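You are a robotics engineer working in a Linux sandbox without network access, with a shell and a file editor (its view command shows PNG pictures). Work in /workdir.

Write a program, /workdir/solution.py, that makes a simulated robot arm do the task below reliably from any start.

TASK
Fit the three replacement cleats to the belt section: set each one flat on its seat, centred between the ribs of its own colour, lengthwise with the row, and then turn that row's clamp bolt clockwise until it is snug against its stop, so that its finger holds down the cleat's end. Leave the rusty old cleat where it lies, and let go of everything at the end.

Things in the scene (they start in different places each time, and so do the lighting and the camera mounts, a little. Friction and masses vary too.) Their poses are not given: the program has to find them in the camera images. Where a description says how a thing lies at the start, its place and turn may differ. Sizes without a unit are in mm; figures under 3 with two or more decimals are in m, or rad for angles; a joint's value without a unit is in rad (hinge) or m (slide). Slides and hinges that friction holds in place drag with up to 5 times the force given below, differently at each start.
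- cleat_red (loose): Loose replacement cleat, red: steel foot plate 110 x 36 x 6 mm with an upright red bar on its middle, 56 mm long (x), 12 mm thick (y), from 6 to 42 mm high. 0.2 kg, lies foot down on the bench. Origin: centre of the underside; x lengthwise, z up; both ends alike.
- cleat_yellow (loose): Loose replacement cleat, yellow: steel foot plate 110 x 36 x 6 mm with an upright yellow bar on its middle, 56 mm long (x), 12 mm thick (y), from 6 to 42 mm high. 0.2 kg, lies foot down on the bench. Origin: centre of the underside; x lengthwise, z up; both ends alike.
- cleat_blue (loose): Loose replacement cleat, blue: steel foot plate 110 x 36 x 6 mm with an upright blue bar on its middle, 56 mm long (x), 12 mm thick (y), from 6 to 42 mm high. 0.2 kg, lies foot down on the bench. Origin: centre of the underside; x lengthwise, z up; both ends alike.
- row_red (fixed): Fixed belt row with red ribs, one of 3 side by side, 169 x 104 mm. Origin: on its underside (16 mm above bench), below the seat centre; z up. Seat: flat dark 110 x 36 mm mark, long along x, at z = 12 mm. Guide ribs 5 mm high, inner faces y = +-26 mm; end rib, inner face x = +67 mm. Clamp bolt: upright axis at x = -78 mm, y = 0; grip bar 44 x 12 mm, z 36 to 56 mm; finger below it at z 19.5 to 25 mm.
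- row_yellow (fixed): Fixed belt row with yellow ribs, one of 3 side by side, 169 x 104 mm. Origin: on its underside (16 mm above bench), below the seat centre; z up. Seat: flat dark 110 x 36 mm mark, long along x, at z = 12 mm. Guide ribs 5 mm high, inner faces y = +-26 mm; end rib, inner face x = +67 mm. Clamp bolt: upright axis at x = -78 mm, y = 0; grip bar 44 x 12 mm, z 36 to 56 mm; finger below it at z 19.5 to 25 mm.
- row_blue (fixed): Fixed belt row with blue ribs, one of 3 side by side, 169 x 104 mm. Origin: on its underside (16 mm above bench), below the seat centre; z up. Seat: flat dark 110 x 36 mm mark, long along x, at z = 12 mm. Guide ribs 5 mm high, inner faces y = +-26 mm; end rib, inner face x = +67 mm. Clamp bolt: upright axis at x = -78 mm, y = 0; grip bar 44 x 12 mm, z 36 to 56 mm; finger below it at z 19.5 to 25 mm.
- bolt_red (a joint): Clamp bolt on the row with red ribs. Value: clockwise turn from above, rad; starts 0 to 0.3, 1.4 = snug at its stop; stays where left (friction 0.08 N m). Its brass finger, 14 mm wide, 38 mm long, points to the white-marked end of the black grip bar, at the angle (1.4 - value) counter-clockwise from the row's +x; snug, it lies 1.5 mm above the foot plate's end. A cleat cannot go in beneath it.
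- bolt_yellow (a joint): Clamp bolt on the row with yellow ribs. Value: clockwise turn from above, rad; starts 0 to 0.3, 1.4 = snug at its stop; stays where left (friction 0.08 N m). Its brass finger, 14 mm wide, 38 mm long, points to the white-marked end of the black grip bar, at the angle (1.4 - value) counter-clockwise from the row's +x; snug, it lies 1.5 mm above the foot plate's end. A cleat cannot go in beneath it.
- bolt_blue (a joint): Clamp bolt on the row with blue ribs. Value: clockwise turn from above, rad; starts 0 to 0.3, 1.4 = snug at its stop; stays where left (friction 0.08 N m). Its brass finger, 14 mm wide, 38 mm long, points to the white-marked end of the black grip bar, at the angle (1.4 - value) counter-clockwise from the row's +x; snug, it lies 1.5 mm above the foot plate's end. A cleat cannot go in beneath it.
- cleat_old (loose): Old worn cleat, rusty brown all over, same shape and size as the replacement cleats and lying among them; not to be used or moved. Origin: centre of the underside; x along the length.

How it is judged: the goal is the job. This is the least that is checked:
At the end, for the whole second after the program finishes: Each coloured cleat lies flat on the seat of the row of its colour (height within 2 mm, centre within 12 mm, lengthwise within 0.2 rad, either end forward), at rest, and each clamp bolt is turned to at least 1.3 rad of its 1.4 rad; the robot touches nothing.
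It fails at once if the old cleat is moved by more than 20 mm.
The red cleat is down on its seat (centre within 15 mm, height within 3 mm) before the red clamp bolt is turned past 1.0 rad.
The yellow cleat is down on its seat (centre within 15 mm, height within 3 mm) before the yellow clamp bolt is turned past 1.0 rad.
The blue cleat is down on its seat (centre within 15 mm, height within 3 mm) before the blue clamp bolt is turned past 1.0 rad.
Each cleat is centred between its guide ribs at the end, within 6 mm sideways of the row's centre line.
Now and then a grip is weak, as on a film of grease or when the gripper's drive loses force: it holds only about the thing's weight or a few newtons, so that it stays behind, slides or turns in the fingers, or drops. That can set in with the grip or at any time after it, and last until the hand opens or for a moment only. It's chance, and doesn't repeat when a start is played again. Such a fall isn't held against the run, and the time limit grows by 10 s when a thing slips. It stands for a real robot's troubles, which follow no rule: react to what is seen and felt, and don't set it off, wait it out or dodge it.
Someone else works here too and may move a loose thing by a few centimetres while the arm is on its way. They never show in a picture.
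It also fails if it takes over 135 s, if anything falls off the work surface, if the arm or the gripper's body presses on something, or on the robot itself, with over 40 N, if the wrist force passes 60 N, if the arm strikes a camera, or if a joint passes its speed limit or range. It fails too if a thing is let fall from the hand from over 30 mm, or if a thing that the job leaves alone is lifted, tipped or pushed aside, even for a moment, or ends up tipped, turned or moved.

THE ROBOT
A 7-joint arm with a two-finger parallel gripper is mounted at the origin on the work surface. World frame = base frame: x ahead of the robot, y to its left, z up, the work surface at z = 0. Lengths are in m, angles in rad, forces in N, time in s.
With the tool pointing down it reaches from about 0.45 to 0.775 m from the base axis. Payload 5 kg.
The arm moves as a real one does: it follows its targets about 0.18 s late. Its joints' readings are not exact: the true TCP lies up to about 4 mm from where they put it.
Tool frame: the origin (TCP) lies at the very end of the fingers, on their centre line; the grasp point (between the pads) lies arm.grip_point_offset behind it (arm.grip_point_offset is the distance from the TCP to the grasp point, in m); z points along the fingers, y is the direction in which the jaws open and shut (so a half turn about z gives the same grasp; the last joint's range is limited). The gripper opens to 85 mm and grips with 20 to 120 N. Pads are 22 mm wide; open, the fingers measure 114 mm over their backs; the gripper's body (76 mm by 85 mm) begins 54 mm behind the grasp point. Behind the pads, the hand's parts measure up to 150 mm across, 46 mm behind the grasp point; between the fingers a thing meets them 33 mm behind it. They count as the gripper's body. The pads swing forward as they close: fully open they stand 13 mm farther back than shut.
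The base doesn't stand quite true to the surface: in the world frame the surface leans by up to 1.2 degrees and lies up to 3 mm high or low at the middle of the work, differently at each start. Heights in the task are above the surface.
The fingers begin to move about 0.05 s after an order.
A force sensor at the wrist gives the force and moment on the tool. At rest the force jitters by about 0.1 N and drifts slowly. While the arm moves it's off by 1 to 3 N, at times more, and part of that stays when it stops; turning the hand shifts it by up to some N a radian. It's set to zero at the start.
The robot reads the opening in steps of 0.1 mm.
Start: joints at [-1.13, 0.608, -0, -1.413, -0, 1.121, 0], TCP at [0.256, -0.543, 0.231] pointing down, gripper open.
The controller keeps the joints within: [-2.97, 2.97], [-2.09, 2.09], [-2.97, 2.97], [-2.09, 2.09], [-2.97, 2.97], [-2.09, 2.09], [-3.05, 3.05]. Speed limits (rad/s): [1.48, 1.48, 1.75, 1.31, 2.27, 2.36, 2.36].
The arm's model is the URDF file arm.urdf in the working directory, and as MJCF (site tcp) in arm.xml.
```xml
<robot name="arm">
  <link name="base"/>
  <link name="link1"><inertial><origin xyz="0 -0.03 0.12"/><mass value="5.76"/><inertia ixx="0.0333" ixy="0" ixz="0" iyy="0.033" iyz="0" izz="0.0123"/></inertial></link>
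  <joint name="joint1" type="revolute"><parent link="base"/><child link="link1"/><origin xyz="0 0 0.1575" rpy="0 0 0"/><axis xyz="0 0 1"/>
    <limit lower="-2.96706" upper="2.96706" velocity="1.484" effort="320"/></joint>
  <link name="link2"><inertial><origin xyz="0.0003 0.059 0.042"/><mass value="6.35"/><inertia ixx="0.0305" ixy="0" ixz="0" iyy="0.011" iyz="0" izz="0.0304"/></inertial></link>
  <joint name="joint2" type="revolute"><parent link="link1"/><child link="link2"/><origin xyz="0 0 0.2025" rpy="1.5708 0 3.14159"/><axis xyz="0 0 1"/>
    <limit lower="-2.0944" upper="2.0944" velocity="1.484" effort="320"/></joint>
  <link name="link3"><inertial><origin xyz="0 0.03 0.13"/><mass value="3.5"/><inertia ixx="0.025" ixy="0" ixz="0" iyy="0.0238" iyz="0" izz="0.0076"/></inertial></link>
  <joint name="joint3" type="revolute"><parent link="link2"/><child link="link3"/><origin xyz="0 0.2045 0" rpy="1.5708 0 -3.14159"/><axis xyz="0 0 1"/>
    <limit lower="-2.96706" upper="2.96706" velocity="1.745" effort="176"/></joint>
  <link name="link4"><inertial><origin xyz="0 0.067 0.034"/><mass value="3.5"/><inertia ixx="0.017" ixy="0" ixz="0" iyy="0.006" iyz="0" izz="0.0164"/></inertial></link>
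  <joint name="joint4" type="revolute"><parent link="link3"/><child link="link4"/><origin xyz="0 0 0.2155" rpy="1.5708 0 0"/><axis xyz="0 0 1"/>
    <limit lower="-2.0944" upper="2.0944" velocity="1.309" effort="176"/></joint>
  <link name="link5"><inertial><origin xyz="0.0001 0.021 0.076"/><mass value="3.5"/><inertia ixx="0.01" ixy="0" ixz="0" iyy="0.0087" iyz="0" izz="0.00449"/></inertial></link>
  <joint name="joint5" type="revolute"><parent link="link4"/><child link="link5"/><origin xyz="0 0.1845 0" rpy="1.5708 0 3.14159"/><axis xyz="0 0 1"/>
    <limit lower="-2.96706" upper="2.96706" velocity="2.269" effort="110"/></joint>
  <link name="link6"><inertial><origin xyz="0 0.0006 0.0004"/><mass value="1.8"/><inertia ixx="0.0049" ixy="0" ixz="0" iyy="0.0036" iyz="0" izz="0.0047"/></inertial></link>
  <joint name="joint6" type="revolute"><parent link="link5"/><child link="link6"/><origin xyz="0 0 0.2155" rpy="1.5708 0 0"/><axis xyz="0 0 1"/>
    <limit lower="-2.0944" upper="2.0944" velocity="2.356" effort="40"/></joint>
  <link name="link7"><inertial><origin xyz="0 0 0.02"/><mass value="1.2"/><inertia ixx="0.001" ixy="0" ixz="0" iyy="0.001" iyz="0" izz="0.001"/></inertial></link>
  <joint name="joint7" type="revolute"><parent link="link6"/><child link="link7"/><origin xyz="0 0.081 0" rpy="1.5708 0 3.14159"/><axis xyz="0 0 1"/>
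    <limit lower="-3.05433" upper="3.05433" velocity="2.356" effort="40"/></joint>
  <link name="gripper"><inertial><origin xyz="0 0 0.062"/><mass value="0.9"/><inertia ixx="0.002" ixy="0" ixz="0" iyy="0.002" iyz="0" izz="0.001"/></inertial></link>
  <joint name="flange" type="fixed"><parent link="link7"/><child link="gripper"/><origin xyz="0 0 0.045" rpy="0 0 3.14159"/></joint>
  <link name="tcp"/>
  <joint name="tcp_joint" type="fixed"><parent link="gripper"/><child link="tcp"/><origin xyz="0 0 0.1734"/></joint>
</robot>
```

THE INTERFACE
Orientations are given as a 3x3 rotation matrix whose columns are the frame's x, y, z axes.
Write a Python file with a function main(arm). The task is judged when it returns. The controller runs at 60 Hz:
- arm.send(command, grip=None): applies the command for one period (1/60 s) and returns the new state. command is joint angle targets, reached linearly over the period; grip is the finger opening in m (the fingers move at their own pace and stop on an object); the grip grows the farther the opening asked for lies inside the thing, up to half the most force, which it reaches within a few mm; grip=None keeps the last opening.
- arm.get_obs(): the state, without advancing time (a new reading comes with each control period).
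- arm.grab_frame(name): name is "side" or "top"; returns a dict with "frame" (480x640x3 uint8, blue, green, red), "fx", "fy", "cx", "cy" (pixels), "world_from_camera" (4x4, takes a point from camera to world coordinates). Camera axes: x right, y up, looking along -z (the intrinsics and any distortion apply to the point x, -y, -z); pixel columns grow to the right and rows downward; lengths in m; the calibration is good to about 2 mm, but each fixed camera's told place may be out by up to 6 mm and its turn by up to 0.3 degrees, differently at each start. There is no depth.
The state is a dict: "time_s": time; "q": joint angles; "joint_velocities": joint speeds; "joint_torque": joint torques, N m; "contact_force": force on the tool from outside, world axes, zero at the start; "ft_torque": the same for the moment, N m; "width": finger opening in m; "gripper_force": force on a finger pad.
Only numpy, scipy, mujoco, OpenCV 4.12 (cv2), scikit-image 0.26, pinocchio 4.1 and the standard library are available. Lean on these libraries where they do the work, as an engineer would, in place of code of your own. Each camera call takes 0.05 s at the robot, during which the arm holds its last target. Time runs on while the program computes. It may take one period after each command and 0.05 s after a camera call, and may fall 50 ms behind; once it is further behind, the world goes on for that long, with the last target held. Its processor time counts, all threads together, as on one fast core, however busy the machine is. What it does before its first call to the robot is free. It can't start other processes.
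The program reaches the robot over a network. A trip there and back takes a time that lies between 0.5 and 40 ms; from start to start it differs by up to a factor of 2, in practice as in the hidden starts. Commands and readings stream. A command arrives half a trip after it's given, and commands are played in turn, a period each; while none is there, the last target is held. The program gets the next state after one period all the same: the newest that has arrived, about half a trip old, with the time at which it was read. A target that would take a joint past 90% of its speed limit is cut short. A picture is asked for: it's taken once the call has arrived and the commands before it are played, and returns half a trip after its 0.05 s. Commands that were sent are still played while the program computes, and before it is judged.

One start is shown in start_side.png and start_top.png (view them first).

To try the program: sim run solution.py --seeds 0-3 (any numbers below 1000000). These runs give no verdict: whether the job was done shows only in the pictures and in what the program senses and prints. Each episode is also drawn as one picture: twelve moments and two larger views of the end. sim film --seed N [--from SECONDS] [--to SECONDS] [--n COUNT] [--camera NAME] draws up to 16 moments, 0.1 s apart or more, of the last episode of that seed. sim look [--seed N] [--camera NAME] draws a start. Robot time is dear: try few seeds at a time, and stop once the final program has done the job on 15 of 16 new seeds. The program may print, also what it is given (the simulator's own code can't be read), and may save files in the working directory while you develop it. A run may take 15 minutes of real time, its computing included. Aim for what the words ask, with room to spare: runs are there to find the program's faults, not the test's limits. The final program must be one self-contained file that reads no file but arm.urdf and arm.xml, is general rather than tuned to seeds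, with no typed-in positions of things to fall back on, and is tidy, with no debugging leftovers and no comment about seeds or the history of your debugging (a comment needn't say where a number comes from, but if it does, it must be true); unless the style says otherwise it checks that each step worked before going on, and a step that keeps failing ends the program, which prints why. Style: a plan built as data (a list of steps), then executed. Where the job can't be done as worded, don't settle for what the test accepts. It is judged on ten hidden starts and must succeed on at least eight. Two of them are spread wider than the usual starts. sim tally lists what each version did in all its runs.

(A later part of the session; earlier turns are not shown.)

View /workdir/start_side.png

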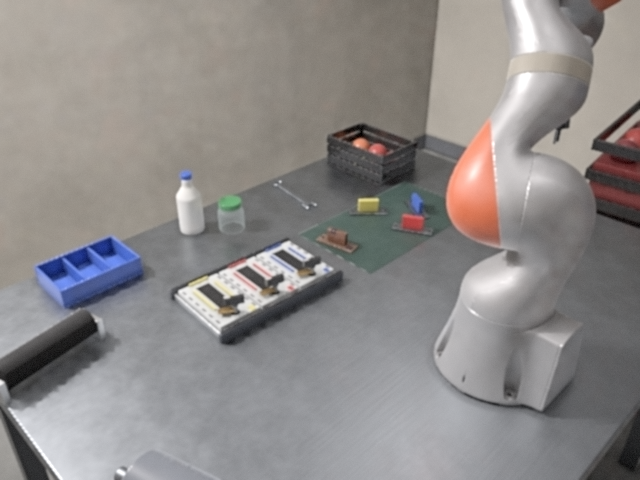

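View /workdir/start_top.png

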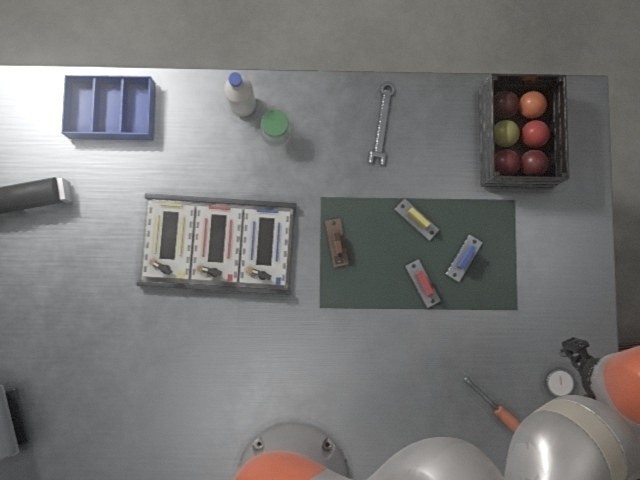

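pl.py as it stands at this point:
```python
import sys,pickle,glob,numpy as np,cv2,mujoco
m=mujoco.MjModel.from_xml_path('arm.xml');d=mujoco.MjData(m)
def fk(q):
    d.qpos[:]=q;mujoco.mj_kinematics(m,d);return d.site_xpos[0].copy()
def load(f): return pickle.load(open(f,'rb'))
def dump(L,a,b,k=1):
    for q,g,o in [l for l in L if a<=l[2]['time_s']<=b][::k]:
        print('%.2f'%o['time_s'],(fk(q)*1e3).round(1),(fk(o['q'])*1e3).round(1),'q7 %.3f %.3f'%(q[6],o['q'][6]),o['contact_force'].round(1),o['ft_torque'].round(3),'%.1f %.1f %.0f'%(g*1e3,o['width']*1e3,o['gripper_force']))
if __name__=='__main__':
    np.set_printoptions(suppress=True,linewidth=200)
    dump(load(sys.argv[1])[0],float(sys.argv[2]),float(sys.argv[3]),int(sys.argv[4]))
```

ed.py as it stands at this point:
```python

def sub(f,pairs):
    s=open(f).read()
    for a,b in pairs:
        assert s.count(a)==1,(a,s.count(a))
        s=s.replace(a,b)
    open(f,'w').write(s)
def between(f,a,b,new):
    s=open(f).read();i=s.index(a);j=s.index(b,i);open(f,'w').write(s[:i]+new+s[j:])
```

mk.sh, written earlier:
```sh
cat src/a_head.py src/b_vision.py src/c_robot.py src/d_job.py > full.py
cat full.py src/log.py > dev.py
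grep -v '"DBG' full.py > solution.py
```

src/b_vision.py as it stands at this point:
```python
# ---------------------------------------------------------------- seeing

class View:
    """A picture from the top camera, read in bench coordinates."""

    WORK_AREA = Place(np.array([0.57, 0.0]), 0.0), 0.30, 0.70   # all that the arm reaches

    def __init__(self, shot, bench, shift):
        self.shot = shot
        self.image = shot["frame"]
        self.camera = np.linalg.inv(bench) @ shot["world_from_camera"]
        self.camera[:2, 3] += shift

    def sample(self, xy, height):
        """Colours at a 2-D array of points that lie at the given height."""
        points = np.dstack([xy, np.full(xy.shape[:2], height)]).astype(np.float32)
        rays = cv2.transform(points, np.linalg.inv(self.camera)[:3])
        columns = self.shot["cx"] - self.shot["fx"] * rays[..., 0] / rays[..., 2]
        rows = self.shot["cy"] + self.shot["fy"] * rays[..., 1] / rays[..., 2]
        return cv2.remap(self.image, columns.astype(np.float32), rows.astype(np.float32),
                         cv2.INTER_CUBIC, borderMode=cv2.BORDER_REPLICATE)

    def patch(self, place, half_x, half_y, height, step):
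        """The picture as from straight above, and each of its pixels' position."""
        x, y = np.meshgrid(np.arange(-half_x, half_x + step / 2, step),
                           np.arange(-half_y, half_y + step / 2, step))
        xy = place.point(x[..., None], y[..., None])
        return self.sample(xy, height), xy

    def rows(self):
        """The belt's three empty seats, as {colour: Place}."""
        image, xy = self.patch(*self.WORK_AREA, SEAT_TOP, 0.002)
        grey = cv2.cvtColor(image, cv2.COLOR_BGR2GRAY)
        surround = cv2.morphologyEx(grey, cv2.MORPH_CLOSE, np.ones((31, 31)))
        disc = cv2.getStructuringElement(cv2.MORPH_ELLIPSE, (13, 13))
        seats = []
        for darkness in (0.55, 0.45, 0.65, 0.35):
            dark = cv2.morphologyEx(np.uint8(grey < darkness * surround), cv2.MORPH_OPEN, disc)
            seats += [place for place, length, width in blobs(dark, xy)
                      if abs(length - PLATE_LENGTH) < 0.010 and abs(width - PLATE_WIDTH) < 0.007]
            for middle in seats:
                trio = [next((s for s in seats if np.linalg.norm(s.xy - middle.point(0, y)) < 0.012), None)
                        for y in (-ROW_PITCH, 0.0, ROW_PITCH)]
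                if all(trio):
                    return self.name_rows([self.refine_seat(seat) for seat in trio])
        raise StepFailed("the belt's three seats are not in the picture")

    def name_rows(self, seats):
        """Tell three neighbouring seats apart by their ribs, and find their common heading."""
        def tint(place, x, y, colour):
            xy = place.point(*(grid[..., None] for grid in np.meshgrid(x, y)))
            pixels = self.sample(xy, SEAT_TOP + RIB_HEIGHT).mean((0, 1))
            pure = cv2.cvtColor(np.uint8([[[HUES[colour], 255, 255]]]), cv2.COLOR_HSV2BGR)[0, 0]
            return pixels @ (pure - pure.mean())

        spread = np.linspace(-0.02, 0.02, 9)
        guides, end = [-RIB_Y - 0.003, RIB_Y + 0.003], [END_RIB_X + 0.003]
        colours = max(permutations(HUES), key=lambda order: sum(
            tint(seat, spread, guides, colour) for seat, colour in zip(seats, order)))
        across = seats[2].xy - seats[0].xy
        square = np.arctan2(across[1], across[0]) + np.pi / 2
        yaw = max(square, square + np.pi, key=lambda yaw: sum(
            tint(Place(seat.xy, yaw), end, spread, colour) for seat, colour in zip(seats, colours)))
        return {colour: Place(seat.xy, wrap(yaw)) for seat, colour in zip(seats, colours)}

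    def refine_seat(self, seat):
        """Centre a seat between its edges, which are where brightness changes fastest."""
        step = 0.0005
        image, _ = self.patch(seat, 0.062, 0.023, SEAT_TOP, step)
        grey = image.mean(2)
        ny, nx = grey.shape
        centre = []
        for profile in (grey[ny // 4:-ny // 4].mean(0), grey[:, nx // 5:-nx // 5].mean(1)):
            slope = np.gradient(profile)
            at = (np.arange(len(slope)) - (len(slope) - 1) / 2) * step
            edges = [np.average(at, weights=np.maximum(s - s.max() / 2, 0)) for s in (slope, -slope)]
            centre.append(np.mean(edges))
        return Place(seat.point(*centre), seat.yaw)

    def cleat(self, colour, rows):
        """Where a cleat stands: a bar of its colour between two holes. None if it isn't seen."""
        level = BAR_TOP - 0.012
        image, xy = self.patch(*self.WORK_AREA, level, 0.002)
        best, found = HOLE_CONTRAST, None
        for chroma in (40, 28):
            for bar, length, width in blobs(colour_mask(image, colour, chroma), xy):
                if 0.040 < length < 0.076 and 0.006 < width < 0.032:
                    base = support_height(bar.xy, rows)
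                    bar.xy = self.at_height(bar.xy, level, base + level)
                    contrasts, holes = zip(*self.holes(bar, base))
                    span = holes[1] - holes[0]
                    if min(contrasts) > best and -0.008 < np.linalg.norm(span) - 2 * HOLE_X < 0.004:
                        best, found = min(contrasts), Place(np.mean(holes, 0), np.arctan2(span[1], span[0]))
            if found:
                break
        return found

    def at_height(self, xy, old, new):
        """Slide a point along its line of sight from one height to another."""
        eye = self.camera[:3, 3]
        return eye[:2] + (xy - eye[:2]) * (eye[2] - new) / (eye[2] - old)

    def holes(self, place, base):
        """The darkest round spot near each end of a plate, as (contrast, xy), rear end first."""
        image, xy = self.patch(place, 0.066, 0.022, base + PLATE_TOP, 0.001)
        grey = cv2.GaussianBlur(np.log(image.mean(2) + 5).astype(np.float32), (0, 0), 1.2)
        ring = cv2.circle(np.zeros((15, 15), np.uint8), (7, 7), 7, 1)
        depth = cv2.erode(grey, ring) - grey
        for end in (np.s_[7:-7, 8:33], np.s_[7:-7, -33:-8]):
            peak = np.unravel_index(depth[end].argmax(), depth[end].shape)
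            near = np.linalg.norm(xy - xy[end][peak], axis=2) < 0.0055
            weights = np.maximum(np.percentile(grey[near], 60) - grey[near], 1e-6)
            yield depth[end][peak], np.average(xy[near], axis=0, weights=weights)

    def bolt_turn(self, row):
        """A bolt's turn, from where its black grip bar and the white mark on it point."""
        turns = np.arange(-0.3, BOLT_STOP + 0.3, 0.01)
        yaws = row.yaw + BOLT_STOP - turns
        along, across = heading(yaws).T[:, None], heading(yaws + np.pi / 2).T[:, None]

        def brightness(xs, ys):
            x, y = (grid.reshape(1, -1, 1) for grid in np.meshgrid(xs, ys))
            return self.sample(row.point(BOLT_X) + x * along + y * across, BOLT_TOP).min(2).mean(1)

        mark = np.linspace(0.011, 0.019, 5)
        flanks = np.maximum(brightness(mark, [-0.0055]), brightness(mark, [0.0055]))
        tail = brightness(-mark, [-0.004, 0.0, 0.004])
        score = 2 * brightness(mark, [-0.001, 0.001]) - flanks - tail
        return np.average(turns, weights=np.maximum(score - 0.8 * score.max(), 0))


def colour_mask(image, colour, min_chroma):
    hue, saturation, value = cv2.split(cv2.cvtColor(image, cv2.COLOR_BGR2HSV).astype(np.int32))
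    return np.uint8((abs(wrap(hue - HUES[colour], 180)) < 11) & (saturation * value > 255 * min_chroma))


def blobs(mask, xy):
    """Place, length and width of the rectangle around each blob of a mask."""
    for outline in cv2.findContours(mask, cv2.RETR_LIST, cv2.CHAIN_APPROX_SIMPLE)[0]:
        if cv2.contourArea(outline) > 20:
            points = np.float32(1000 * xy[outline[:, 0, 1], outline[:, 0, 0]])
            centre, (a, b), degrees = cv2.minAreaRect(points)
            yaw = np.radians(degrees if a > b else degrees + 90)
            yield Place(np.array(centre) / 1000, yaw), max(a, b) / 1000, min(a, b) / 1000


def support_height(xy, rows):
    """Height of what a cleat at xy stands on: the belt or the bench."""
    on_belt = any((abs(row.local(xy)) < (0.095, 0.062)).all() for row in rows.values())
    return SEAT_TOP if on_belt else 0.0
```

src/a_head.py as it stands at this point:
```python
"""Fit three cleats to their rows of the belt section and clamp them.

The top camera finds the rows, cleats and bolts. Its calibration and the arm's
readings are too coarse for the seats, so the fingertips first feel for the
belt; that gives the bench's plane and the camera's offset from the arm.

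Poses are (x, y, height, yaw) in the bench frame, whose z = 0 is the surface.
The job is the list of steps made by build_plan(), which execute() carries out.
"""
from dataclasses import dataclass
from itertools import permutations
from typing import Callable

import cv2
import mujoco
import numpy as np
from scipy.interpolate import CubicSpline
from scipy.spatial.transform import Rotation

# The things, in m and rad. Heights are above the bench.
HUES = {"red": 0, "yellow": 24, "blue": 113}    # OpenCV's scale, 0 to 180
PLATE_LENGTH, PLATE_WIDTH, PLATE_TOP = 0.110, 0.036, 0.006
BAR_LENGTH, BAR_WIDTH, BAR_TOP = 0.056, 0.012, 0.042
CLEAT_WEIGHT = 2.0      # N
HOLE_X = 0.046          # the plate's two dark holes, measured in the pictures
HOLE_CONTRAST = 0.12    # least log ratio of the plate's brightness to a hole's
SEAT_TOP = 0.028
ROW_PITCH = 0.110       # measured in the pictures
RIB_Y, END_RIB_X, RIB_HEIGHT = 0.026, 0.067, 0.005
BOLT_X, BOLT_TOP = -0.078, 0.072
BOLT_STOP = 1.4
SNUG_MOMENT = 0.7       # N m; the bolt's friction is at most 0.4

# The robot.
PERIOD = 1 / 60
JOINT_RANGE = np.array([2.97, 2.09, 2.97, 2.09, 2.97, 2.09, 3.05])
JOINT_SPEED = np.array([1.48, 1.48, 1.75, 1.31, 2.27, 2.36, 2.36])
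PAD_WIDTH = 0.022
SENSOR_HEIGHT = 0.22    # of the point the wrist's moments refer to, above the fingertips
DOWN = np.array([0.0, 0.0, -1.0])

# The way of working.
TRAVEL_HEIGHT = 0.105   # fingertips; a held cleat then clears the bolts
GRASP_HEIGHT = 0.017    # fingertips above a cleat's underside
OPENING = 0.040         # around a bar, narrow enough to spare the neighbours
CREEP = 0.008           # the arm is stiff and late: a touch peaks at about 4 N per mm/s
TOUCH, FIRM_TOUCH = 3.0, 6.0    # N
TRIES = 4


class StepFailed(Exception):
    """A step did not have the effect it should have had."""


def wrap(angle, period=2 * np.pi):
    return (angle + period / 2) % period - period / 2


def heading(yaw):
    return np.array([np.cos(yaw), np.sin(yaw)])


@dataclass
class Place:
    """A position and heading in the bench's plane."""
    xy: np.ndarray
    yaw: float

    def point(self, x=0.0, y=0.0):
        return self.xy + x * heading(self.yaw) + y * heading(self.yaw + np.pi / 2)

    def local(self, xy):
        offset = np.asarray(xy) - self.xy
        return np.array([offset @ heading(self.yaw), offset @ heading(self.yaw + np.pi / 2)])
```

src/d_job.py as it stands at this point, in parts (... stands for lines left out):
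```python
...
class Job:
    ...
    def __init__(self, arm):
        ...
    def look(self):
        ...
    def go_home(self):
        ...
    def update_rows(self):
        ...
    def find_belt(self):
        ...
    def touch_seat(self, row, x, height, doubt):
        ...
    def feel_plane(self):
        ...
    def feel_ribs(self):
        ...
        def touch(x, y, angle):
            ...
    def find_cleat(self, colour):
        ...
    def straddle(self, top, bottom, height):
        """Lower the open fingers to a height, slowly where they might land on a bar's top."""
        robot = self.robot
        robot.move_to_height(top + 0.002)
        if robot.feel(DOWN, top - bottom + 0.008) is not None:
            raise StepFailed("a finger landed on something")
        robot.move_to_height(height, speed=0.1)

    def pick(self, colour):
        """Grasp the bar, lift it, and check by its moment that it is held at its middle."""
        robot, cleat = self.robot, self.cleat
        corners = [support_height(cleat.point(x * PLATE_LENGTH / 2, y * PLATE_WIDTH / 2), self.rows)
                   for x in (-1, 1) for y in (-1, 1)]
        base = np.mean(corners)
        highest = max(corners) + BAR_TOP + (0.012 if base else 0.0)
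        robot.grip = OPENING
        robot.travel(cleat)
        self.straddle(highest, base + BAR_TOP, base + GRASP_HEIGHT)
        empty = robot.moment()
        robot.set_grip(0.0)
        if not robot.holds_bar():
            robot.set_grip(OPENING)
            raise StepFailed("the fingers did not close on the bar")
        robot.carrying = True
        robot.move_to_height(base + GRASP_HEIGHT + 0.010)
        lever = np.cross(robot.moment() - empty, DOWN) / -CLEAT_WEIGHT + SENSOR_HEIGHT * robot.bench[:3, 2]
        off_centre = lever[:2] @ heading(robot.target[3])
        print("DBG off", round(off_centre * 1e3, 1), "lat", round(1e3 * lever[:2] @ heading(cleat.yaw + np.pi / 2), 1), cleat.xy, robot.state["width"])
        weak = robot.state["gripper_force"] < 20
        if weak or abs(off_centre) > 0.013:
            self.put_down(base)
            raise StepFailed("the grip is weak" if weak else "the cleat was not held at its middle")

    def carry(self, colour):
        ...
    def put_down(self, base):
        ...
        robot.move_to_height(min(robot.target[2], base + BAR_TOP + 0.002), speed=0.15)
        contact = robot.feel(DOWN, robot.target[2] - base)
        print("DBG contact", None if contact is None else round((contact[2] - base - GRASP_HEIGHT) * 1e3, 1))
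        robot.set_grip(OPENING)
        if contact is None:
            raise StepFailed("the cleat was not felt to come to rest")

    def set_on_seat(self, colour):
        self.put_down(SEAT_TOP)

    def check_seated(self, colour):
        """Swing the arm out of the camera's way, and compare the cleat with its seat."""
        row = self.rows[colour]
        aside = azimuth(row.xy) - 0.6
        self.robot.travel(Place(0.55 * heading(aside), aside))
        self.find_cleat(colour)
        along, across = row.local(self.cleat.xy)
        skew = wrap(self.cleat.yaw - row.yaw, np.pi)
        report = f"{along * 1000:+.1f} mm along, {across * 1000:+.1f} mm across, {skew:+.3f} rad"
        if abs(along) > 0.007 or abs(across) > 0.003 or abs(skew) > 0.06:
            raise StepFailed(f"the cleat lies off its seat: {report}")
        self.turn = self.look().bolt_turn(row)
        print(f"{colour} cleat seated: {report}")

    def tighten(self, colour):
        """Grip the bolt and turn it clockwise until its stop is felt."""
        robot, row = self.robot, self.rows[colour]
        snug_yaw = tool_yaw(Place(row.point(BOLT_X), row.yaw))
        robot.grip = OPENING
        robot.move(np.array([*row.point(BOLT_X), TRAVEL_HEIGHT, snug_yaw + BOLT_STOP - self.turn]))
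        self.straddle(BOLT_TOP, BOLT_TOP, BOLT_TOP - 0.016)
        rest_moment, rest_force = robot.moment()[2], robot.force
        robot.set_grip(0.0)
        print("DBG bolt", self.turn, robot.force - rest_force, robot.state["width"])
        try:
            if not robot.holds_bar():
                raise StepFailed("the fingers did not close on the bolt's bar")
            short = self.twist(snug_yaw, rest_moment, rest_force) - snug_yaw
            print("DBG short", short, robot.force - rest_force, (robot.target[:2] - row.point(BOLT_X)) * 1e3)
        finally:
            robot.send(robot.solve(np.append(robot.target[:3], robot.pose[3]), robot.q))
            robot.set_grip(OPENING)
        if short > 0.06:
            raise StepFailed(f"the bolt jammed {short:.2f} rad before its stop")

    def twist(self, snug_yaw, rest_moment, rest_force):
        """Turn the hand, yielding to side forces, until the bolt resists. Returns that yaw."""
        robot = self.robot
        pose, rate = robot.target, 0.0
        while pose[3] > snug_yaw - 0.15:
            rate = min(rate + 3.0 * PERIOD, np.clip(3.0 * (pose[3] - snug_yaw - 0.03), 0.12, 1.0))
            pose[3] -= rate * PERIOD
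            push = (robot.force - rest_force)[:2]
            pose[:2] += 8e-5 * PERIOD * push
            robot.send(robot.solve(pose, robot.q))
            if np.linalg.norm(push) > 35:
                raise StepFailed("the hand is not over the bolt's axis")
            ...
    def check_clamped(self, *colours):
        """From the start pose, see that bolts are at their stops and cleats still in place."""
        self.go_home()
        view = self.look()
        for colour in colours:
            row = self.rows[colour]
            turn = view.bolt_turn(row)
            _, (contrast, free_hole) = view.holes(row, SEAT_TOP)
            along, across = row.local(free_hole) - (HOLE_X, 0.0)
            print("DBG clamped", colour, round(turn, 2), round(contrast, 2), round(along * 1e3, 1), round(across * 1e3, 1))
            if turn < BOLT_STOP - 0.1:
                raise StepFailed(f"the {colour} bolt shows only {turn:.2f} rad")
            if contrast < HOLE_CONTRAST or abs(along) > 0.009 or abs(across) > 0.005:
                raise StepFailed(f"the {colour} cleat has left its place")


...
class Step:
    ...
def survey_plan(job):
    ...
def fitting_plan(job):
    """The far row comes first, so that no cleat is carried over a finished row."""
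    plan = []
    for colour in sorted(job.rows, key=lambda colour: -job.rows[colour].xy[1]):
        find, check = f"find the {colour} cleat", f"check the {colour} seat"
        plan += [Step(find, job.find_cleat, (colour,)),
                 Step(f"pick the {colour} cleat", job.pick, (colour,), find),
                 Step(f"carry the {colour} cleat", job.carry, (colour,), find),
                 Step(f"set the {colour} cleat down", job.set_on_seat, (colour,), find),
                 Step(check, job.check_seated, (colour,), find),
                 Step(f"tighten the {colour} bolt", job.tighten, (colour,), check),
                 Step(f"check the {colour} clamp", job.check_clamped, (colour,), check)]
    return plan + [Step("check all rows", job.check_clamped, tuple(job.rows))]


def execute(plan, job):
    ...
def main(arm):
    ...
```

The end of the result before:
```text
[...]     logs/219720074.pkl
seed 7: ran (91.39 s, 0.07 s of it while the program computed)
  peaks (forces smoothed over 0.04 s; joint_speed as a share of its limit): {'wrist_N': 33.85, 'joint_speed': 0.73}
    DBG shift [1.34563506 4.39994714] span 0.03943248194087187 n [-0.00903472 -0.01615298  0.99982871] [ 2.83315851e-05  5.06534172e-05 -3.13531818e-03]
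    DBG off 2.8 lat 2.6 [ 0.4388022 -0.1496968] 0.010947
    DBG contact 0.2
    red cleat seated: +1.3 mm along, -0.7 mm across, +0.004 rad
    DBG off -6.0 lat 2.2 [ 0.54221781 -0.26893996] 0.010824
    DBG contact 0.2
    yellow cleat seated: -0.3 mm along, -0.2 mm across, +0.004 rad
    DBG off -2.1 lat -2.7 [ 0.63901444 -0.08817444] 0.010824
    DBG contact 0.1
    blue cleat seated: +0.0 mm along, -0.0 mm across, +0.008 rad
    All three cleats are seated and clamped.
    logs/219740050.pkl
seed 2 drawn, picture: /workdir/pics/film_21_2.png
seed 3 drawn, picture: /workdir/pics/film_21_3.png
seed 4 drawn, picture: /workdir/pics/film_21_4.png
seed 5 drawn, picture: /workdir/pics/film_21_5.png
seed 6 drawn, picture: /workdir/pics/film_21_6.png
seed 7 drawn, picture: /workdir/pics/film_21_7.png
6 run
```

```bash
cd /workdir; grep -E "^seed|bolt|short|clamped " r1.txt | grep -v "DBG [0-9]"; cat > bz.py <<'E'
from full import *
from pl import load
import sys
out=[]
for f in sys.argv[1:]:
    L,F=load(f);rows=View(F[0][2],np.eye(4),np.zeros(2)).rows();v=View(F[-1][2],np.eye(4),np.zeros(2))
    for c,r in rows.items():
        out.append(v.patch(Place(r.point(-.05),r.yaw),.06,.03,BOLT_TOP,.0002)[0][::-1]);print(round(v.bolt_turn(r),2),end=' ')
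    print()
cv2.imwrite('z.png',np.vstack([np.hstack(out[i:i+3]) for i in range(0,len(out),3)]))
E
python3 bz.py logs/219685821.pkl logs/219687597.pkl logs/219709829.pkl logs/219720074.pkl logs/219740050.pkl
```

View /workdir/z.png

```text
seed 2: ran (90.17 s, 0.09 s of it while the program computed)
    DBG bolt 0.1517180013689258 [-7.43330405  1.81991603 10.55197104] 0.010455
    DBG short -0.0178971545355473 [-0.28551632 -2.68540696  7.03275223] [-0.46062523 -0.42393766]
    DBG clamped yellow 1.38 0.77 1.5 0.1
    DBG bolt 0.10468902325333655 [-3.77679175  0.24447559  9.05693664] 0.010455
    DBG short -0.01625567280693152 [ 0.14137324 -1.97453201  6.46919648] [-0.15288959 -0.36358743]
    DBG clamped red 1.38 0.77 -1.5 -0.4
    DBG bolt 0.15201230370730168 [ 0.534636   -2.12479352  7.01887241] 0.010455
    DBG short -0.013800796879292476 [ 0.35132502 -1.52387241  7.4805022 ] [ 0.14087253 -0.36911027]
    DBG clamped blue 1.38 0.8 0.8 -0.3
    DBG clamped yellow 1.38 0.78 1.5 0.1
    DBG clamped red 1.38 0.68 -1.5 -0.6
    DBG clamped blue 1.38 0.82 0.8 -0.4
seed 3: ran (52.58 s, 0.06 s of it while the program computed)
    DBG bolt 0.18336331998161445 [-7.58294859  0.43927574 11.15665676] 0.010455
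    DBG short -0.01973758969322137 [ 0.5974943  -2.29345773  7.39997221] [-0.44491712 -0.30644793]
    DBG clamped red 0.91 0.73 0.6 -0.2
    44.9 s, 'check the red clamp' failed: the red bolt shows only 0.91 rad
seed 4: ran (50.96 s)
    DBG bolt 0.20223786587625095 [-7.69025454  2.33943065  8.92720089] 0.010455
    DBG short -0.0382316066747852 [ 0.57962041 -6.71940098  7.44527606] [-0.08691843 -1.35157374]
    DBG clamped yellow -0.05 0.63 4.0 -1.2
    43.6 s, 'check the yellow clamp' failed: the yellow bolt shows only -0.05 rad
seed 5: ran (91.95 s, 0.08 s of it while the program computed)
    DBG bolt 0.09598693735722824 [-9.81126932  1.26312391 11.27411183] 0.010455
    DBG short -0.01828231498348054 [-0.0751014  -3.13082924  6.29513622] [-0.59380581 -0.4830843 ]
    DBG clamped blue 1.33 0.67 3.8 -1.1
    DBG bolt 0.09036061118292435 [-1.25065021 -0.78730388  5.65657691] 0.010455
    DBG short -0.013650808495651812 [ 1.15554334 -3.15511809  4.68854253] [ 0.30332629 -0.76067229]
    DBG clamped red 1.39 0.74 -2.3 -0.4
    DBG bolt 0.24953666075210398 [ 7.79729052 -6.54468448  2.72704782] 0.010455
    DBG short -0.020789586540948812 [ 2.14524996 -3.90396676  6.64960091] [ 1.13210124 -1.24946738]
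    DBG clamped yellow 1.39 0.66 -0.6 0.0
    DBG clamped blue 1.3 0.67 3.9 -1.0
    90.1 s, 'check all rows' failed: the blue bolt shows only 1.30 rad
    DBG clamped blue 1.36 0.68 3.9 -1.1
    DBG clamped red 1.39 0.71 -2.3 -0.3
    DBG clamped yellow 1.39 0.7 -0.6 -0.0
seed 6: ran (52.85 s)
    DBG bolt 0.28295534252981114 [-6.12727955  1.31028551  9.10553335] 0.010455
    DBG short -0.018498455201802266 [-0.66732012  0.59171799  6.72145211] [-0.65470166  0.20970294]
    DBG clamped yellow 0.42 0.76 0.2 -0.4
    45.0 s, 'check the yellow clamp' failed: the yellow bolt shows only 0.42 rad
seed 7: ran (91.39 s, 0.07 s of it while the program computed)
    DBG bolt 0.0496202310115509 [-6.29648684  0.86297206 10.20050103] 0.010455
    DBG short -0.019467124062274466 [-0.54013326  0.59353253  6.70005668] [-0.70211399  0.25594396]
    DBG clamped red 1.38 0.77 1.3 -0.5
    DBG bolt 0.10462121212121252 [-3.82497504 -0.04334149  9.66373199] 0.010455
    DBG short -0.02210164779332796 [-0.3800294  -0.76978098  7.18787825] [-0.35690652 -0.0062994 ]
    DBG clamped yellow 1.39 0.77 -0.2 -0.0
    DBG bolt -0.017560858038081207 [-1.79134934 -0.40035295  8.91847741] 0.010455
    DBG short -0.017484276722024766 [ 0.34554831 -1.21476466  6.95741198] [ 0.0128694  -0.32719436]
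    DBG clamped blue 1.38 0.79 0.2 0.4
    DBG clamped red 1.38 0.75 1.3 -0.5
    DBG clamped yellow 1.39 0.78 -0.3 -0.1
    DBG clamped blue 1.38 0.81 0.3 0.3
seed 2 drawn, picture: /workdir/pics/film_21_2.png
seed 3 drawn, picture: /workdir/pics/film_21_3.png
seed 4 drawn, picture: /workdir/pics/film_21_4.png
seed 5 drawn, picture: /workdir/pics/film_21_5.png
seed 6 drawn, picture: /workdir/pics/film_21_6.png
seed 7 drawn, picture: /workdir/pics/film_21_7.png
0.16 -0.0 0.25 
-0.04 0.25 0.31 
0.46 1.44 1.44 
0.65 0.18 0.11 
0.43 1.45 1.43
```

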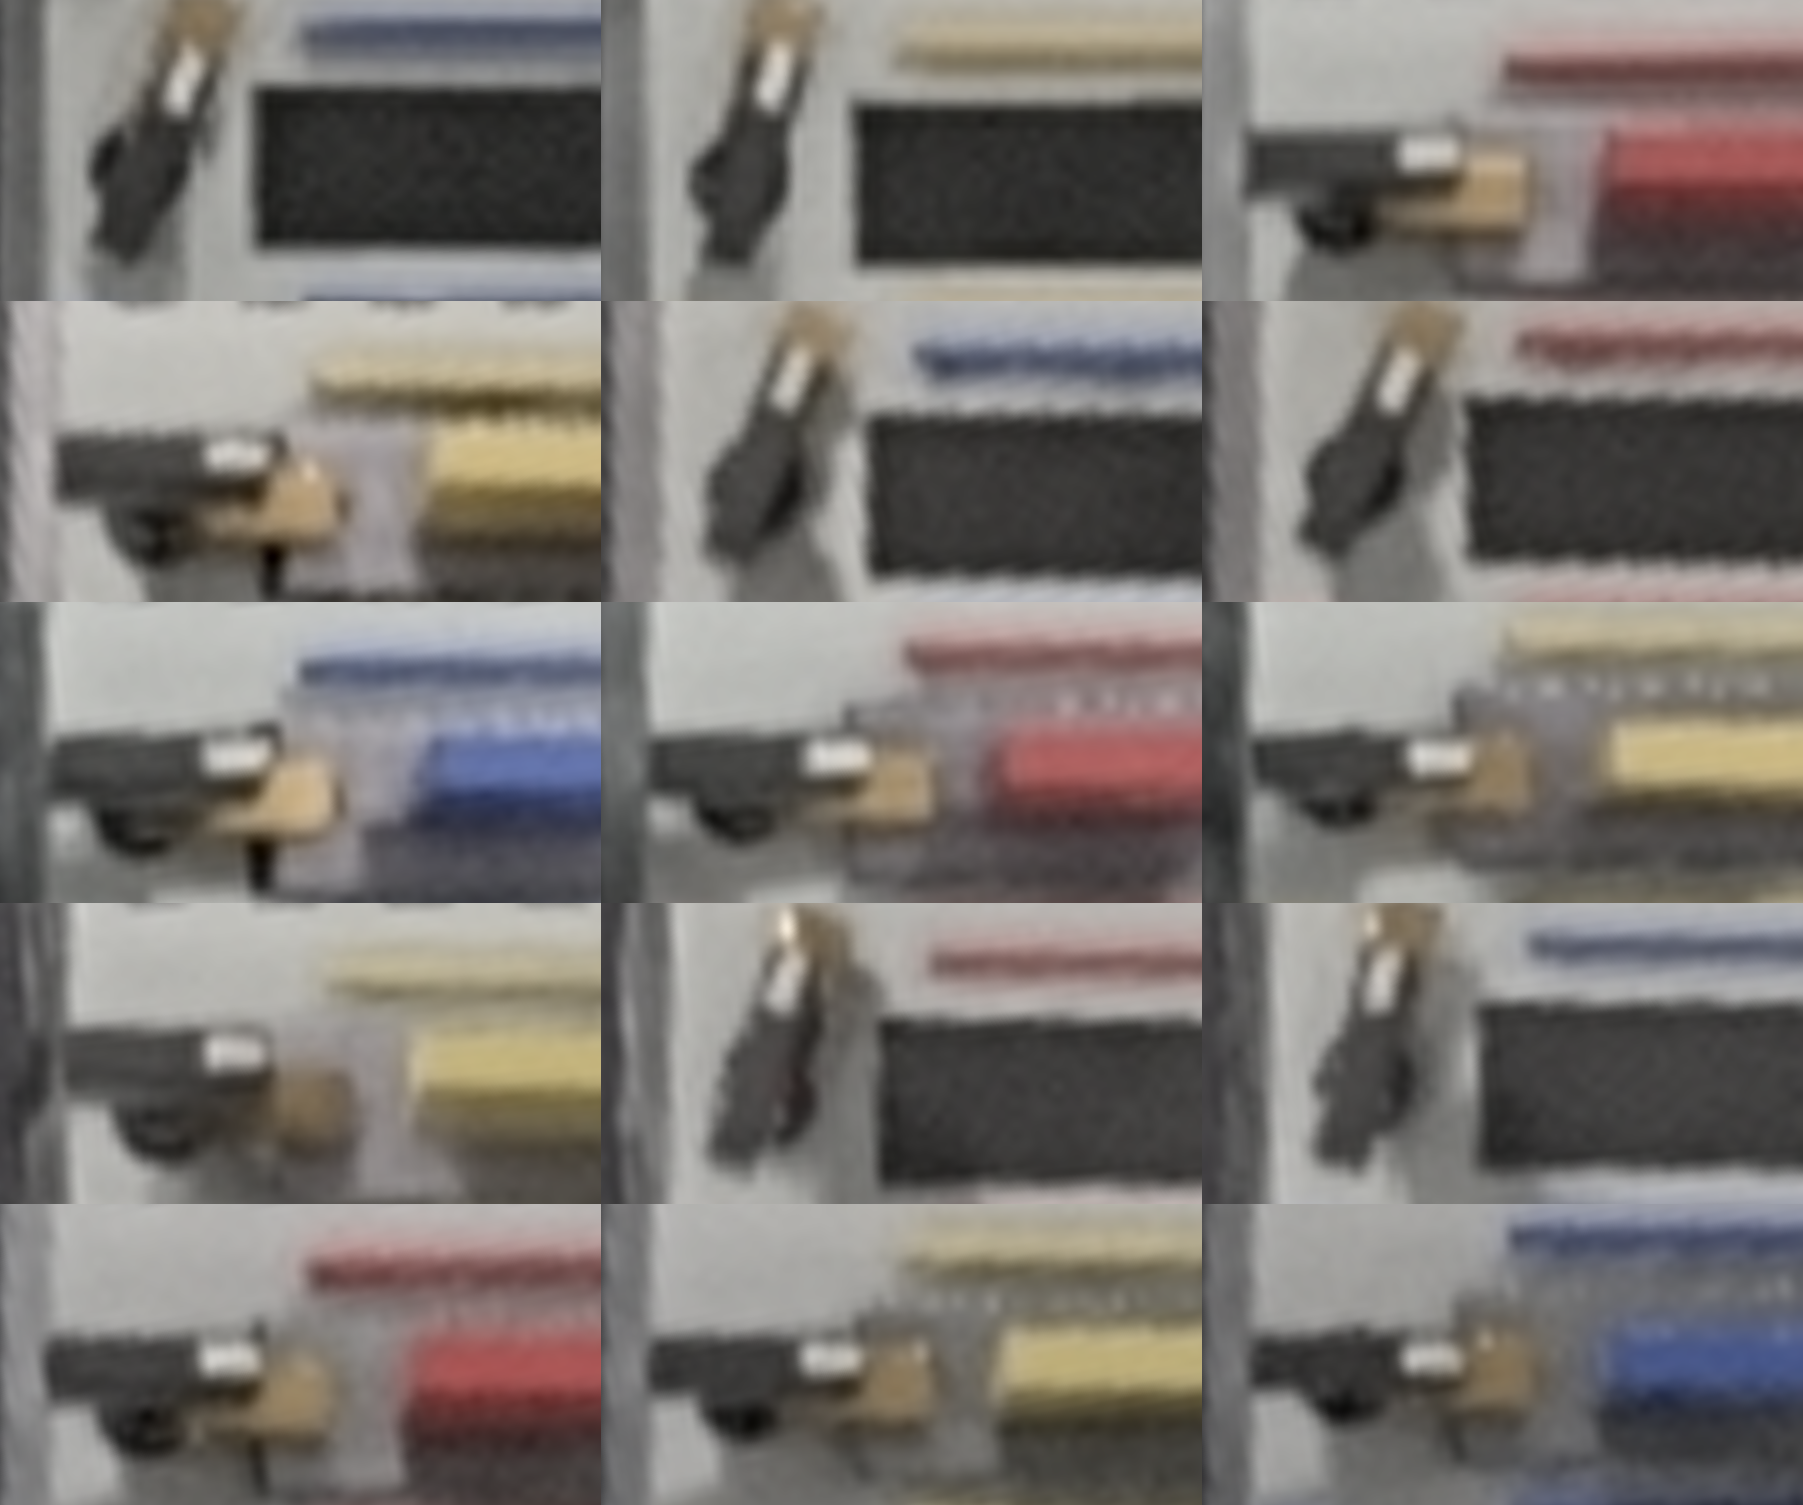

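```bash
cd /workdir; python3 - <<'E'
from ed import *
between('src/b_vision.py','    def bolt_turn','def colour_mask','''    def bolt_turn(self, row):
        """The turn that best fits a bolt's black grip bar, white mark and brass finger."""
        turns = np.arange(-0.3, BOLT_STOP + 0.3, 0.01)
        yaws = row.yaw + BOLT_STOP - turns
        along, across = heading(yaws).T[:, None], heading(yaws + np.pi / 2).T[:, None]

        def colour(xs, ys, height):
            x, y = (grid.reshape(1, -1, 1) for grid in np.meshgrid(xs, ys))
            return self.sample(row.point(BOLT_X) + x * along + y * across, height).mean(1)

        mark = colour(np.linspace(0.012, 0.019, 4), [-0.0015, 0.0015], BOLT_TOP).min(1)
        bar = colour(np.linspace(-0.020, 0.006, 9), [-0.004, 0.0, 0.004], BOLT_TOP).mean(1)
        finger = colour(np.linspace(0.028, 0.035, 4), [-0.004, 0.0, 0.004], FINGER_TOP)
        score = mark - 3 * bar + 3 * (finger[:, 2] - finger[:, 0])
        peak = score.max() - 0.2 * np.ptp(score)
        return np.average(turns, weights=np.maximum(score - peak, 0))


''')
sub('src/a_head.py',[("BOLT_X, BOLT_TOP = -0.078, 0.072","BOLT_X, BOLT_TOP, FINGER_TOP = -0.078, 0.072, 0.041")])
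between('src/d_job.py','    def set_on_seat','    def tighten','''    def set_on_seat(self, colour):
        """Feel the way down past the bolt, which a cleat held off its middle would meet."""
        robot, row = self.robot, self.rows[colour]
        above_bolt = BOLT_TOP + GRASP_HEIGHT + 0.003
        for x in (0.0, 0.010, 0.020):
            robot.move(np.array([*row.point(x), above_bolt, robot.target[3]]))
            if robot.feel(DOWN, above_bolt - (SEAT_TOP + BAR_TOP + 0.002), speed=0.04) is None:
                break
            robot.move_to_height(above_bolt)
        self.put_down(SEAT_TOP)

    def step_aside(self, row):
        """Swing the arm out of the camera's view of a row."""
        aside = azimuth(row.xy) - 0.6
        if azimuth(self.robot.target) > aside + 0.01:
            self.robot.travel(Place(0.55 * heading(aside), aside))

    def check_seated(self, colour):
        row = self.rows[colour]
        self.step_aside(row)
        self.find_cleat(colour)
        along, across = row.local(self.cleat.xy)
        skew = wrap(self.cleat.yaw - row.yaw, np.pi)
        report = f"{along * 1000:+.1f} mm along, {across * 1000:+.1f} mm across, {skew:+.3f} rad"
        # Any nearer to the bolt, the plate could be lying on the bolt's finger.
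        if not -0.0045 < along < 0.007 or abs(across) > 0.003 or abs(skew) > 0.06:
            raise StepFailed(f"the cleat lies off its seat: {report}")
        print(f"{colour} cleat seated: {report}")

    def expect_in_place(self, view, colour):
        """Check a seated cleat by the hole that the bolt's finger doesn't cover."""
        row = self.rows[colour]
        _, (contrast, free_hole) = view.holes(row, SEAT_TOP)
        along, across = row.local(free_hole) - (HOLE_X, 0.0)
        print("DBG inplace", colour, round(view.bolt_turn(row), 2), round(contrast, 2), round(along * 1e3, 1), round(across * 1e3, 1))
        if contrast < HOLE_CONTRAST or abs(along) > 0.009 or abs(across) > 0.006:
            raise StepFailed(f"the {colour} cleat has left its seat")

    def find_bolt(self, colour):
        self.step_aside(self.rows[colour])
        view = self.look()
        self.expect_in_place(view, colour)
        self.turn = view.bolt_turn(self.rows[colour])

''')
between('src/d_job.py','        for colour in colours:\n            row','\n\n# ------','''        for colour in colours:
            self.expect_in_place(view, colour)
            turn = view.bolt_turn(self.rows[colour])
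            if turn < BOLT_STOP - 0.1:
                raise StepFailed(f"the {colour} bolt shows only {turn:.2f} rad")
''')
between('src/d_job.py','        find, check =','    return plan +','''        find_cleat, find_bolt = f"find the {colour} cleat", f"find the {colour} bolt"
        plan += [Step(find_cleat, job.find_cleat, (colour,)),
                 Step(f"pick the {colour} cleat", job.pick, (), find_cleat),
                 Step(f"carry the {colour} cleat", job.carry, (colour,), find_cleat),
                 Step(f"set the {colour} cleat down", job.set_on_seat, (colour,), find_cleat),
                 Step(f"check the {colour} seat", job.check_seated, (colour,), find_cleat),
                 Step(find_bolt, job.find_bolt, (colour,), find_cleat),
                 Step(f"tighten the {colour} bolt", job.tighten, (colour,), find_bolt),
                 Step(f"check the {colour} clamp", job.check_clamped, (colour,), find_bolt)]
''')
sub('src/d_job.py',[("def pick(self, colour)","def pick(self)"),("> 0.013:","> 0.016:")])
E
sh mk.sh; cat > bt.py <<'E'
from full import *
from pl import load
import glob,pickle
for f in sorted(glob.glob('logs/*'))[1:]:
    L,F=load(f);rows=View(F[0][2],np.eye(4),np.zeros(2)).rows()
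    print(f,[[round(float(View(F[i][2],np.eye(4),np.zeros(2)).bolt_turn(r)),2) for r in rows.values()] for i in (0,-2,-1)])
for f in sorted(glob.glob('caps/*')):
    v=View(pickle.load(open(f,'rb'))['top'][0],np.eye(4),np.zeros(2));print([round(float(v.bolt_turn(r)),2) for r in v.rows().values()],end='')
E
python3 bt.py
```

```text
logs/219528003.pkl [[0.35, 0.24, 0.09], [1.4, 1.41, 1.41], [1.4, 1.41, 1.4]]
logs/219538343.pkl [[0.21, 0.06, 0.13], [1.37, 1.38, 1.38], [1.36, 1.38, 1.38]]
logs/219685821.pkl [[0.18, 0.05, 0.14], [0.18, 0.05, 1.37], [0.18, 0.04, 1.37]]
logs/219687597.pkl [[0.14, 0.19, 0.27], [1.37, 0.19, 0.27], [1.38, 0.19, 0.27]]
logs/219707853.pkl [[0.12, 0.1, 0.15], [1.37, 1.37, 1.38], [1.37, 1.37, 1.38]]
logs/219709829.pkl [[0.12, 0.12, 0.27], [1.39, 1.39, 1.39], [1.39, 1.39, 1.39]]
logs/219720074.pkl [[0.18, 0.11, 0.05], [1.37, 0.11, 0.05], [1.37, 0.11, 0.05]]
logs/219740050.pkl [[0.01, 0.08, -0.02], [1.38, 1.38, 1.38], [1.38, 1.38, 1.37]]
[0.21, 0.06, 0.13][0.35, 0.24, 0.09][0.12, 0.12, 0.27][0.12, 0.1, 0.15][0.18, 0.05, 0.14][0.14, 0.19, 0.27][0.26, 0.13, 0.22][0.01, 0.08, -0.02][0.18, 0.11, 0.05][0.05, 0.07, 0.33][0.04, 0.05, 0.19][0.04, 0.06, 0.07]
```

```bash
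cd /workdir; sed -i 's/^TRAVEL_HEIGHT = 0.105 .*/TRAVEL_HEIGHT = 0.112   # fingertips; a held cleat clears the bolts even if it has slid down/' src/a_head.py; sh mk.sh
cat > src/inj1.py <<'E'

_n={'find':0,'tw':0}
_pick=Job.pick
def pick(self):
    k=_n['find'];_n['find']+=1
    c=Place(self.cleat.xy,tool_yaw(self.cleat))
    d={0:(0,0.025),1:(0.024,0.004),2:(0.013,0)}.get(k)
    if d: self.cleat=Place(c.point(*d),c.yaw);print('INJECT offset',d)
    _pick(self)
Job.pick=pick
_tw=Job.twist
def twist(self,*a):
    _n['tw']+=1
    if _n['tw']==1:
        print('INJECT loose bolt grip');r=self.robot;s=r.send;c=[0]
        def send(q):
            c[0]+=1
            if c[0]==45: r.grip=0.03
            s(q)
        r.send=send
        try: return _tw(self,*a)
        finally: r.send=s
    return _tw(self,*a)
Job.twist=twist
E
cat > src/inj2.py <<'E'

_n={'c':0}
_carry=Job.carry
def carry(self,colour):
    r=self.robot;s=r.send;row=self.rows[colour];k=_n['c'];_n['c']+=1
    dist=[0.33,0.2,0.12,0.04][k] if k<4 else -1;t=[None]
    def send(q):
        if t[0] is None and r.pose[2]>0.1 and np.linalg.norm(r.pose[:2]-row.xy)<dist+0.02:
            t[0]=0;r.grip=0.016;print('INJECT drop',r.state['time_s'],r.pose.round(3))
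        elif t[0] is not None:
            t[0]+=1
            if t[0]==9:r.grip=0.0
        s(q)
    r.send=send
    try:_carry(self,colour)
    finally:r.send=s
Job.carry=carry
TRIES=7
E
cat full.py src/inj1.py src/log.py > inj1.py; cat full.py src/inj2.py src/log.py > inj2.py
(sim run inj1.py --seeds 3 > i1.txt; sim run inj2.py --seeds 4-6 > i2.txt); cat i1.txt i2.txt | grep -vE "DBG [0-9.]+ |DBG inplace|DBG shift|printed"
```

```text
seed 3: ran (133.82 s, 0.15 s of it while the program computed)
  peaks (forces smoothed over 0.04 s; joint_speed as a share of its limit): {'wrist_N': 29.08, 'joint_speed': 0.74}; upsets: ['cleat_red was moved 25 mm at 0.6 s']
    INJECT offset (0, 0.025)
    23.0 s, 'pick the red cleat' failed: a finger landed on something
    INJECT offset (0.024, 0.004)
    DBG off -26.8 lat -3.4 [ 0.42400656 -0.39704402] 0.010701
    DBG contact 0.2
    33.1 s, 'pick the red cleat' failed: the cleat was not held at its middle
    INJECT offset (0.013, 0)
    DBG off -15.2 lat -2.3 [ 0.42798205 -0.38877114] 0.010947
    DBG contact 0.9
    49.5 s, 'check the red seat' failed: the cleat lies off its seat: -5.9 mm along, -0.1 mm across, -0.004 rad
    DBG off -6.4 lat -0.4 [0.55611634 0.3120171 ] 0.010824
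    DBG contact 0.1
    red cleat seated: +0.2 mm along, -0.1 mm across, +0.001 rad
    DBG bolt 0.1684972827694626 [-7.81578559  0.33075649 11.28777535] 0.010455
    INJECT loose bolt grip
    71.7 s, 'tighten the red bolt' failed: the bolt's stop was not felt
    DBG bolt 0.84557099560234 [-2.18906103  0.36451084  6.74820754] 0.010455
    DBG short -0.005147127663362339 [ 0.93989303 -2.18127355  5.90133023] [-0.11555744 -0.25724397]
    DBG off -1.4 lat 4.5 [ 0.61500786 -0.30907341] 0.010824
    DBG contact 0.1
    yellow cleat seated: +0.2 mm along, -0.3 mm across, -0.001 rad
    DBG bolt 0.07456819902742927 [-3.05314899 -0.37467938  8.35187009] 0.010455
    DBG short -0.016599957594421677 [ 0.40426638 -1.73663286  5.87356093] [-0.06528579 -0.31587678]
    DBG off 1.2 lat 1.7 [ 0.56359673 -0.20827765] 0.010947
    DBG contact 0.1
    blue cleat seated: +0.7 mm along, -0.2 mm across, -0.001 rad
    DBG bolt 0.20523591148450512 [ 2.54017076 -2.28395408  5.9245357 ] 0.010455
    DBG short -0.01630807679307103 [ 1.4860434  -1.85413389  6.76211044] [ 0.50187434 -0.5564809 ]
    All three cleats are seated and clamped.
    logs/219920634.pkl
seed 3 drawn, picture: /workdir/pics/film_22_3.png
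1 run
seed 4: ran (135.75 s, 0.14 s of it while the program computed)
  peaks (forces smoothed over 0.04 s; joint_speed as a share of its limit): {'wrist_N': 37.91, 'joint_speed': 0.74}
    DBG off 2.6 lat -0.2 [ 0.51609088 -0.00807286] 0.010947
    INJECT drop 25.7583 [ 0.525  0.005  0.111 -0.249]
    26.1 s, 'carry the yellow cleat' failed: the cleat slipped from the fingers
    DBG off 3.7 lat 0.2 [0.55670249 0.02228636] 0.010947
    INJECT drop 32.0083 [ 0.598  0.127  0.112 -0.286]
    32.3 s, 'carry the yellow cleat' failed: the cleat slipped from the fingers
    DBG off -0.3 lat -4.3 [0.61913342 0.23037712] 0.010947
    INJECT drop 38.8583 [ 0.619  0.231  0.1   -0.275]
    39.2 s, 'carry the yellow cleat' failed: the cleat slipped from the fingers
    DBG off 3.8 lat -0.1 [0.6242928 0.2543032] 0.011439000000000001
    INJECT drop 45.9 [ 0.624  0.285  0.111 -0.198]
    DBG contact None
    53.5 s, 'set the yellow cleat down' failed: the cleat was not felt to come to rest
    DBG off 3.2 lat -3.4 [0.64240261 0.45738422] 0.010455
    DBG contact 12.9
    yellow cleat seated: +3.9 mm along, -0.8 mm across, -0.002 rad
    DBG bolt 0.14103515626261956 [-8.3541396   2.3724762   9.70435887] 0.010455
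    DBG short -0.014932457072914906 [ 0.80471922 -7.14656757  7.79610928] [-0.14643707 -1.30494163]
    DBG off 6.1 lat -1.5 [ 0.58740626 -0.2444101 ] 0.010824
    DBG contact 0.1
    blue cleat seated: +4.7 mm along, -0.4 mm across, -0.009 rad
    DBG bolt 0.18235408382920235 [-1.71337973 -0.43392295  6.63206899] 0.010455
    DBG short -0.009706194670309976 [ 0.65370689 -3.60400751  5.4269645 ] [ 0.14200748 -0.7686095 ]
    DBG off 3.8 lat -1.3 [ 0.58386572 -0.36951342] 0.010824
    DBG contact 0.1
    red cleat seated: +4.9 mm along, +0.3 mm across, -0.004 rad
    DBG bolt 0.2614439360928995 [ 6.25296252 -7.28443872  4.93137379] 0.010455
    DBG short -0.011222669829853815 [ 1.45795882 -4.23325532  7.4932941 ] [ 0.85603865 -1.36668505]
    All three cleats are seated and clamped.
    logs/220005655.pkl
seed 5: ran (138.24 s, 0.14 s of it while the program computed)
  peaks (forces smoothed over 0.04 s; joint_speed as a share of its limit): {'wrist_N': 23.4, 'joint_speed': 0.73}
    DBG off 6.9 lat -2.8 [ 0.54078992 -0.14325962] 0.010947
    INJECT drop 24.725 [ 0.601 -0.034  0.112 -0.752]
    25.0 s, 'carry the blue cleat' failed: the cleat slipped from the fingers
    DBG off -7.6 lat -10.2 [ 0.61377294 -0.03678663] 0.011808
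    DBG contact -10.7
    33.9 s, 'pick the blue cleat' failed: the grip is weak
    DBG off -3.3 lat -6.2 [ 0.61330927 -0.03572813] 0.010824
    INJECT drop 43.3167 [0.645 0.091 0.112 0.124]
    43.6 s, 'carry the blue cleat' failed: the cleat slipped from the fingers
    DBG off -3.3 lat -4.5 [0.65137395 0.1917521 ] 0.01107
    INJECT drop 50.25 [ 0.652  0.192  0.101 -0.071]
    50.6 s, 'carry the blue cleat' failed: the cleat slipped from the fingers
    DBG off -4.0 lat 1.7 [0.6564518  0.22537499] 0.010824
    INJECT drop 57.3667 [ 0.651  0.253  0.111 -0.036]
    DBG contact 25.1
    61.8 s, 'check the blue seat' failed: the cleat lies off its seat: +3.0 mm along, +4.8 mm across, +0.066 rad
    DBG off -5.8 lat 1.9 [0.64085995 0.3128317 ] 0.010824
    DBG contact 0.2
    blue cleat seated: -0.4 mm along, -0.6 mm across, -0.004 rad
    DBG bolt 0.11548933652912564 [-9.84306336  1.35582929 10.82397487] 0.010455
    DBG short -0.02662025444815075 [ 0.01252761 -2.60738986  6.19938774] [-0.58235737 -0.45016977]
    DBG off -5.7 lat 0.9 [ 0.42365577 -0.15157341] 0.010947
    DBG contact 0.1
    red cleat seated: -1.9 mm along, -0.1 mm across, -0.005 rad
    DBG bolt 0.11714156865815122 [-0.90782117 -1.35846305  6.30378694] 0.010455
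    DBG short -0.024824502141411686 [ 1.161967   -3.22068736  5.25466148] [ 0.31586137 -0.75568181]
    DBG off -3.7 lat -4.5 [ 0.57838095 -0.41455453] 0.010824
    DBG contact 0.1
    yellow cleat seated: -0.7 mm along, +0.3 mm across, -0.006 rad
    DBG bolt 0.2612619991193312 [ 7.67298055 -6.54058549  2.54224341] 0.010455
    DBG short -0.026203970713708613 [ 1.91812606 -3.84586316  7.03042793] [ 1.11556704 -1.23357728]
    All three cleats are seated and clamped.
    logs/220011462.pkl
seed 6: ran (44.21 s)
  peaks (forces smoothed over 0.04 s; joint_speed as a share of its limit): {'wrist_N': 27.0, 'joint_speed': 0.74}
    DBG off 3.5 lat -1.9 [ 0.53542078 -0.40328335] 0.010824
    INJECT drop 27.175 [0.644 0.077 0.112 0.008]
    27.5 s, 'carry the yellow cleat' failed: the cleat slipped from the fingers
    36.2 s, 'pick the yellow cleat' failed: the fingers did not close on the bar
    39.6 s, 'find the yellow cleat' failed: the cleat is not to be seen standing on its foot
    40.1 s, 'find the yellow cleat' failed: the cleat is not to be seen standing on its foot
    40.6 s, 'find the yellow cleat' failed: the cleat is not to be seen standing on its foot
    41.2 s, 'find the yellow cleat' failed: the cleat is not to be seen standing on its foot
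    41.7 s, 'find the yellow cleat' failed: the cleat is not to be seen standing on its foot
    42.3 s, 'find the yellow cleat' failed: the cleat is not to be seen standing on its foot
    42.8 s, 'find the yellow cleat' failed: the cleat is not to be seen standing on its foot
    Giving up: 'find the yellow cleat' failed 7 times.
    logs/219953286.pkl
seed 4 drawn, picture: /workdir/pics/film_25_4.png
seed 5 drawn, picture: /workdir/pics/film_25_5.png
seed 6 drawn, picture: /workdir/pics/film_25_6.png
3 run
```

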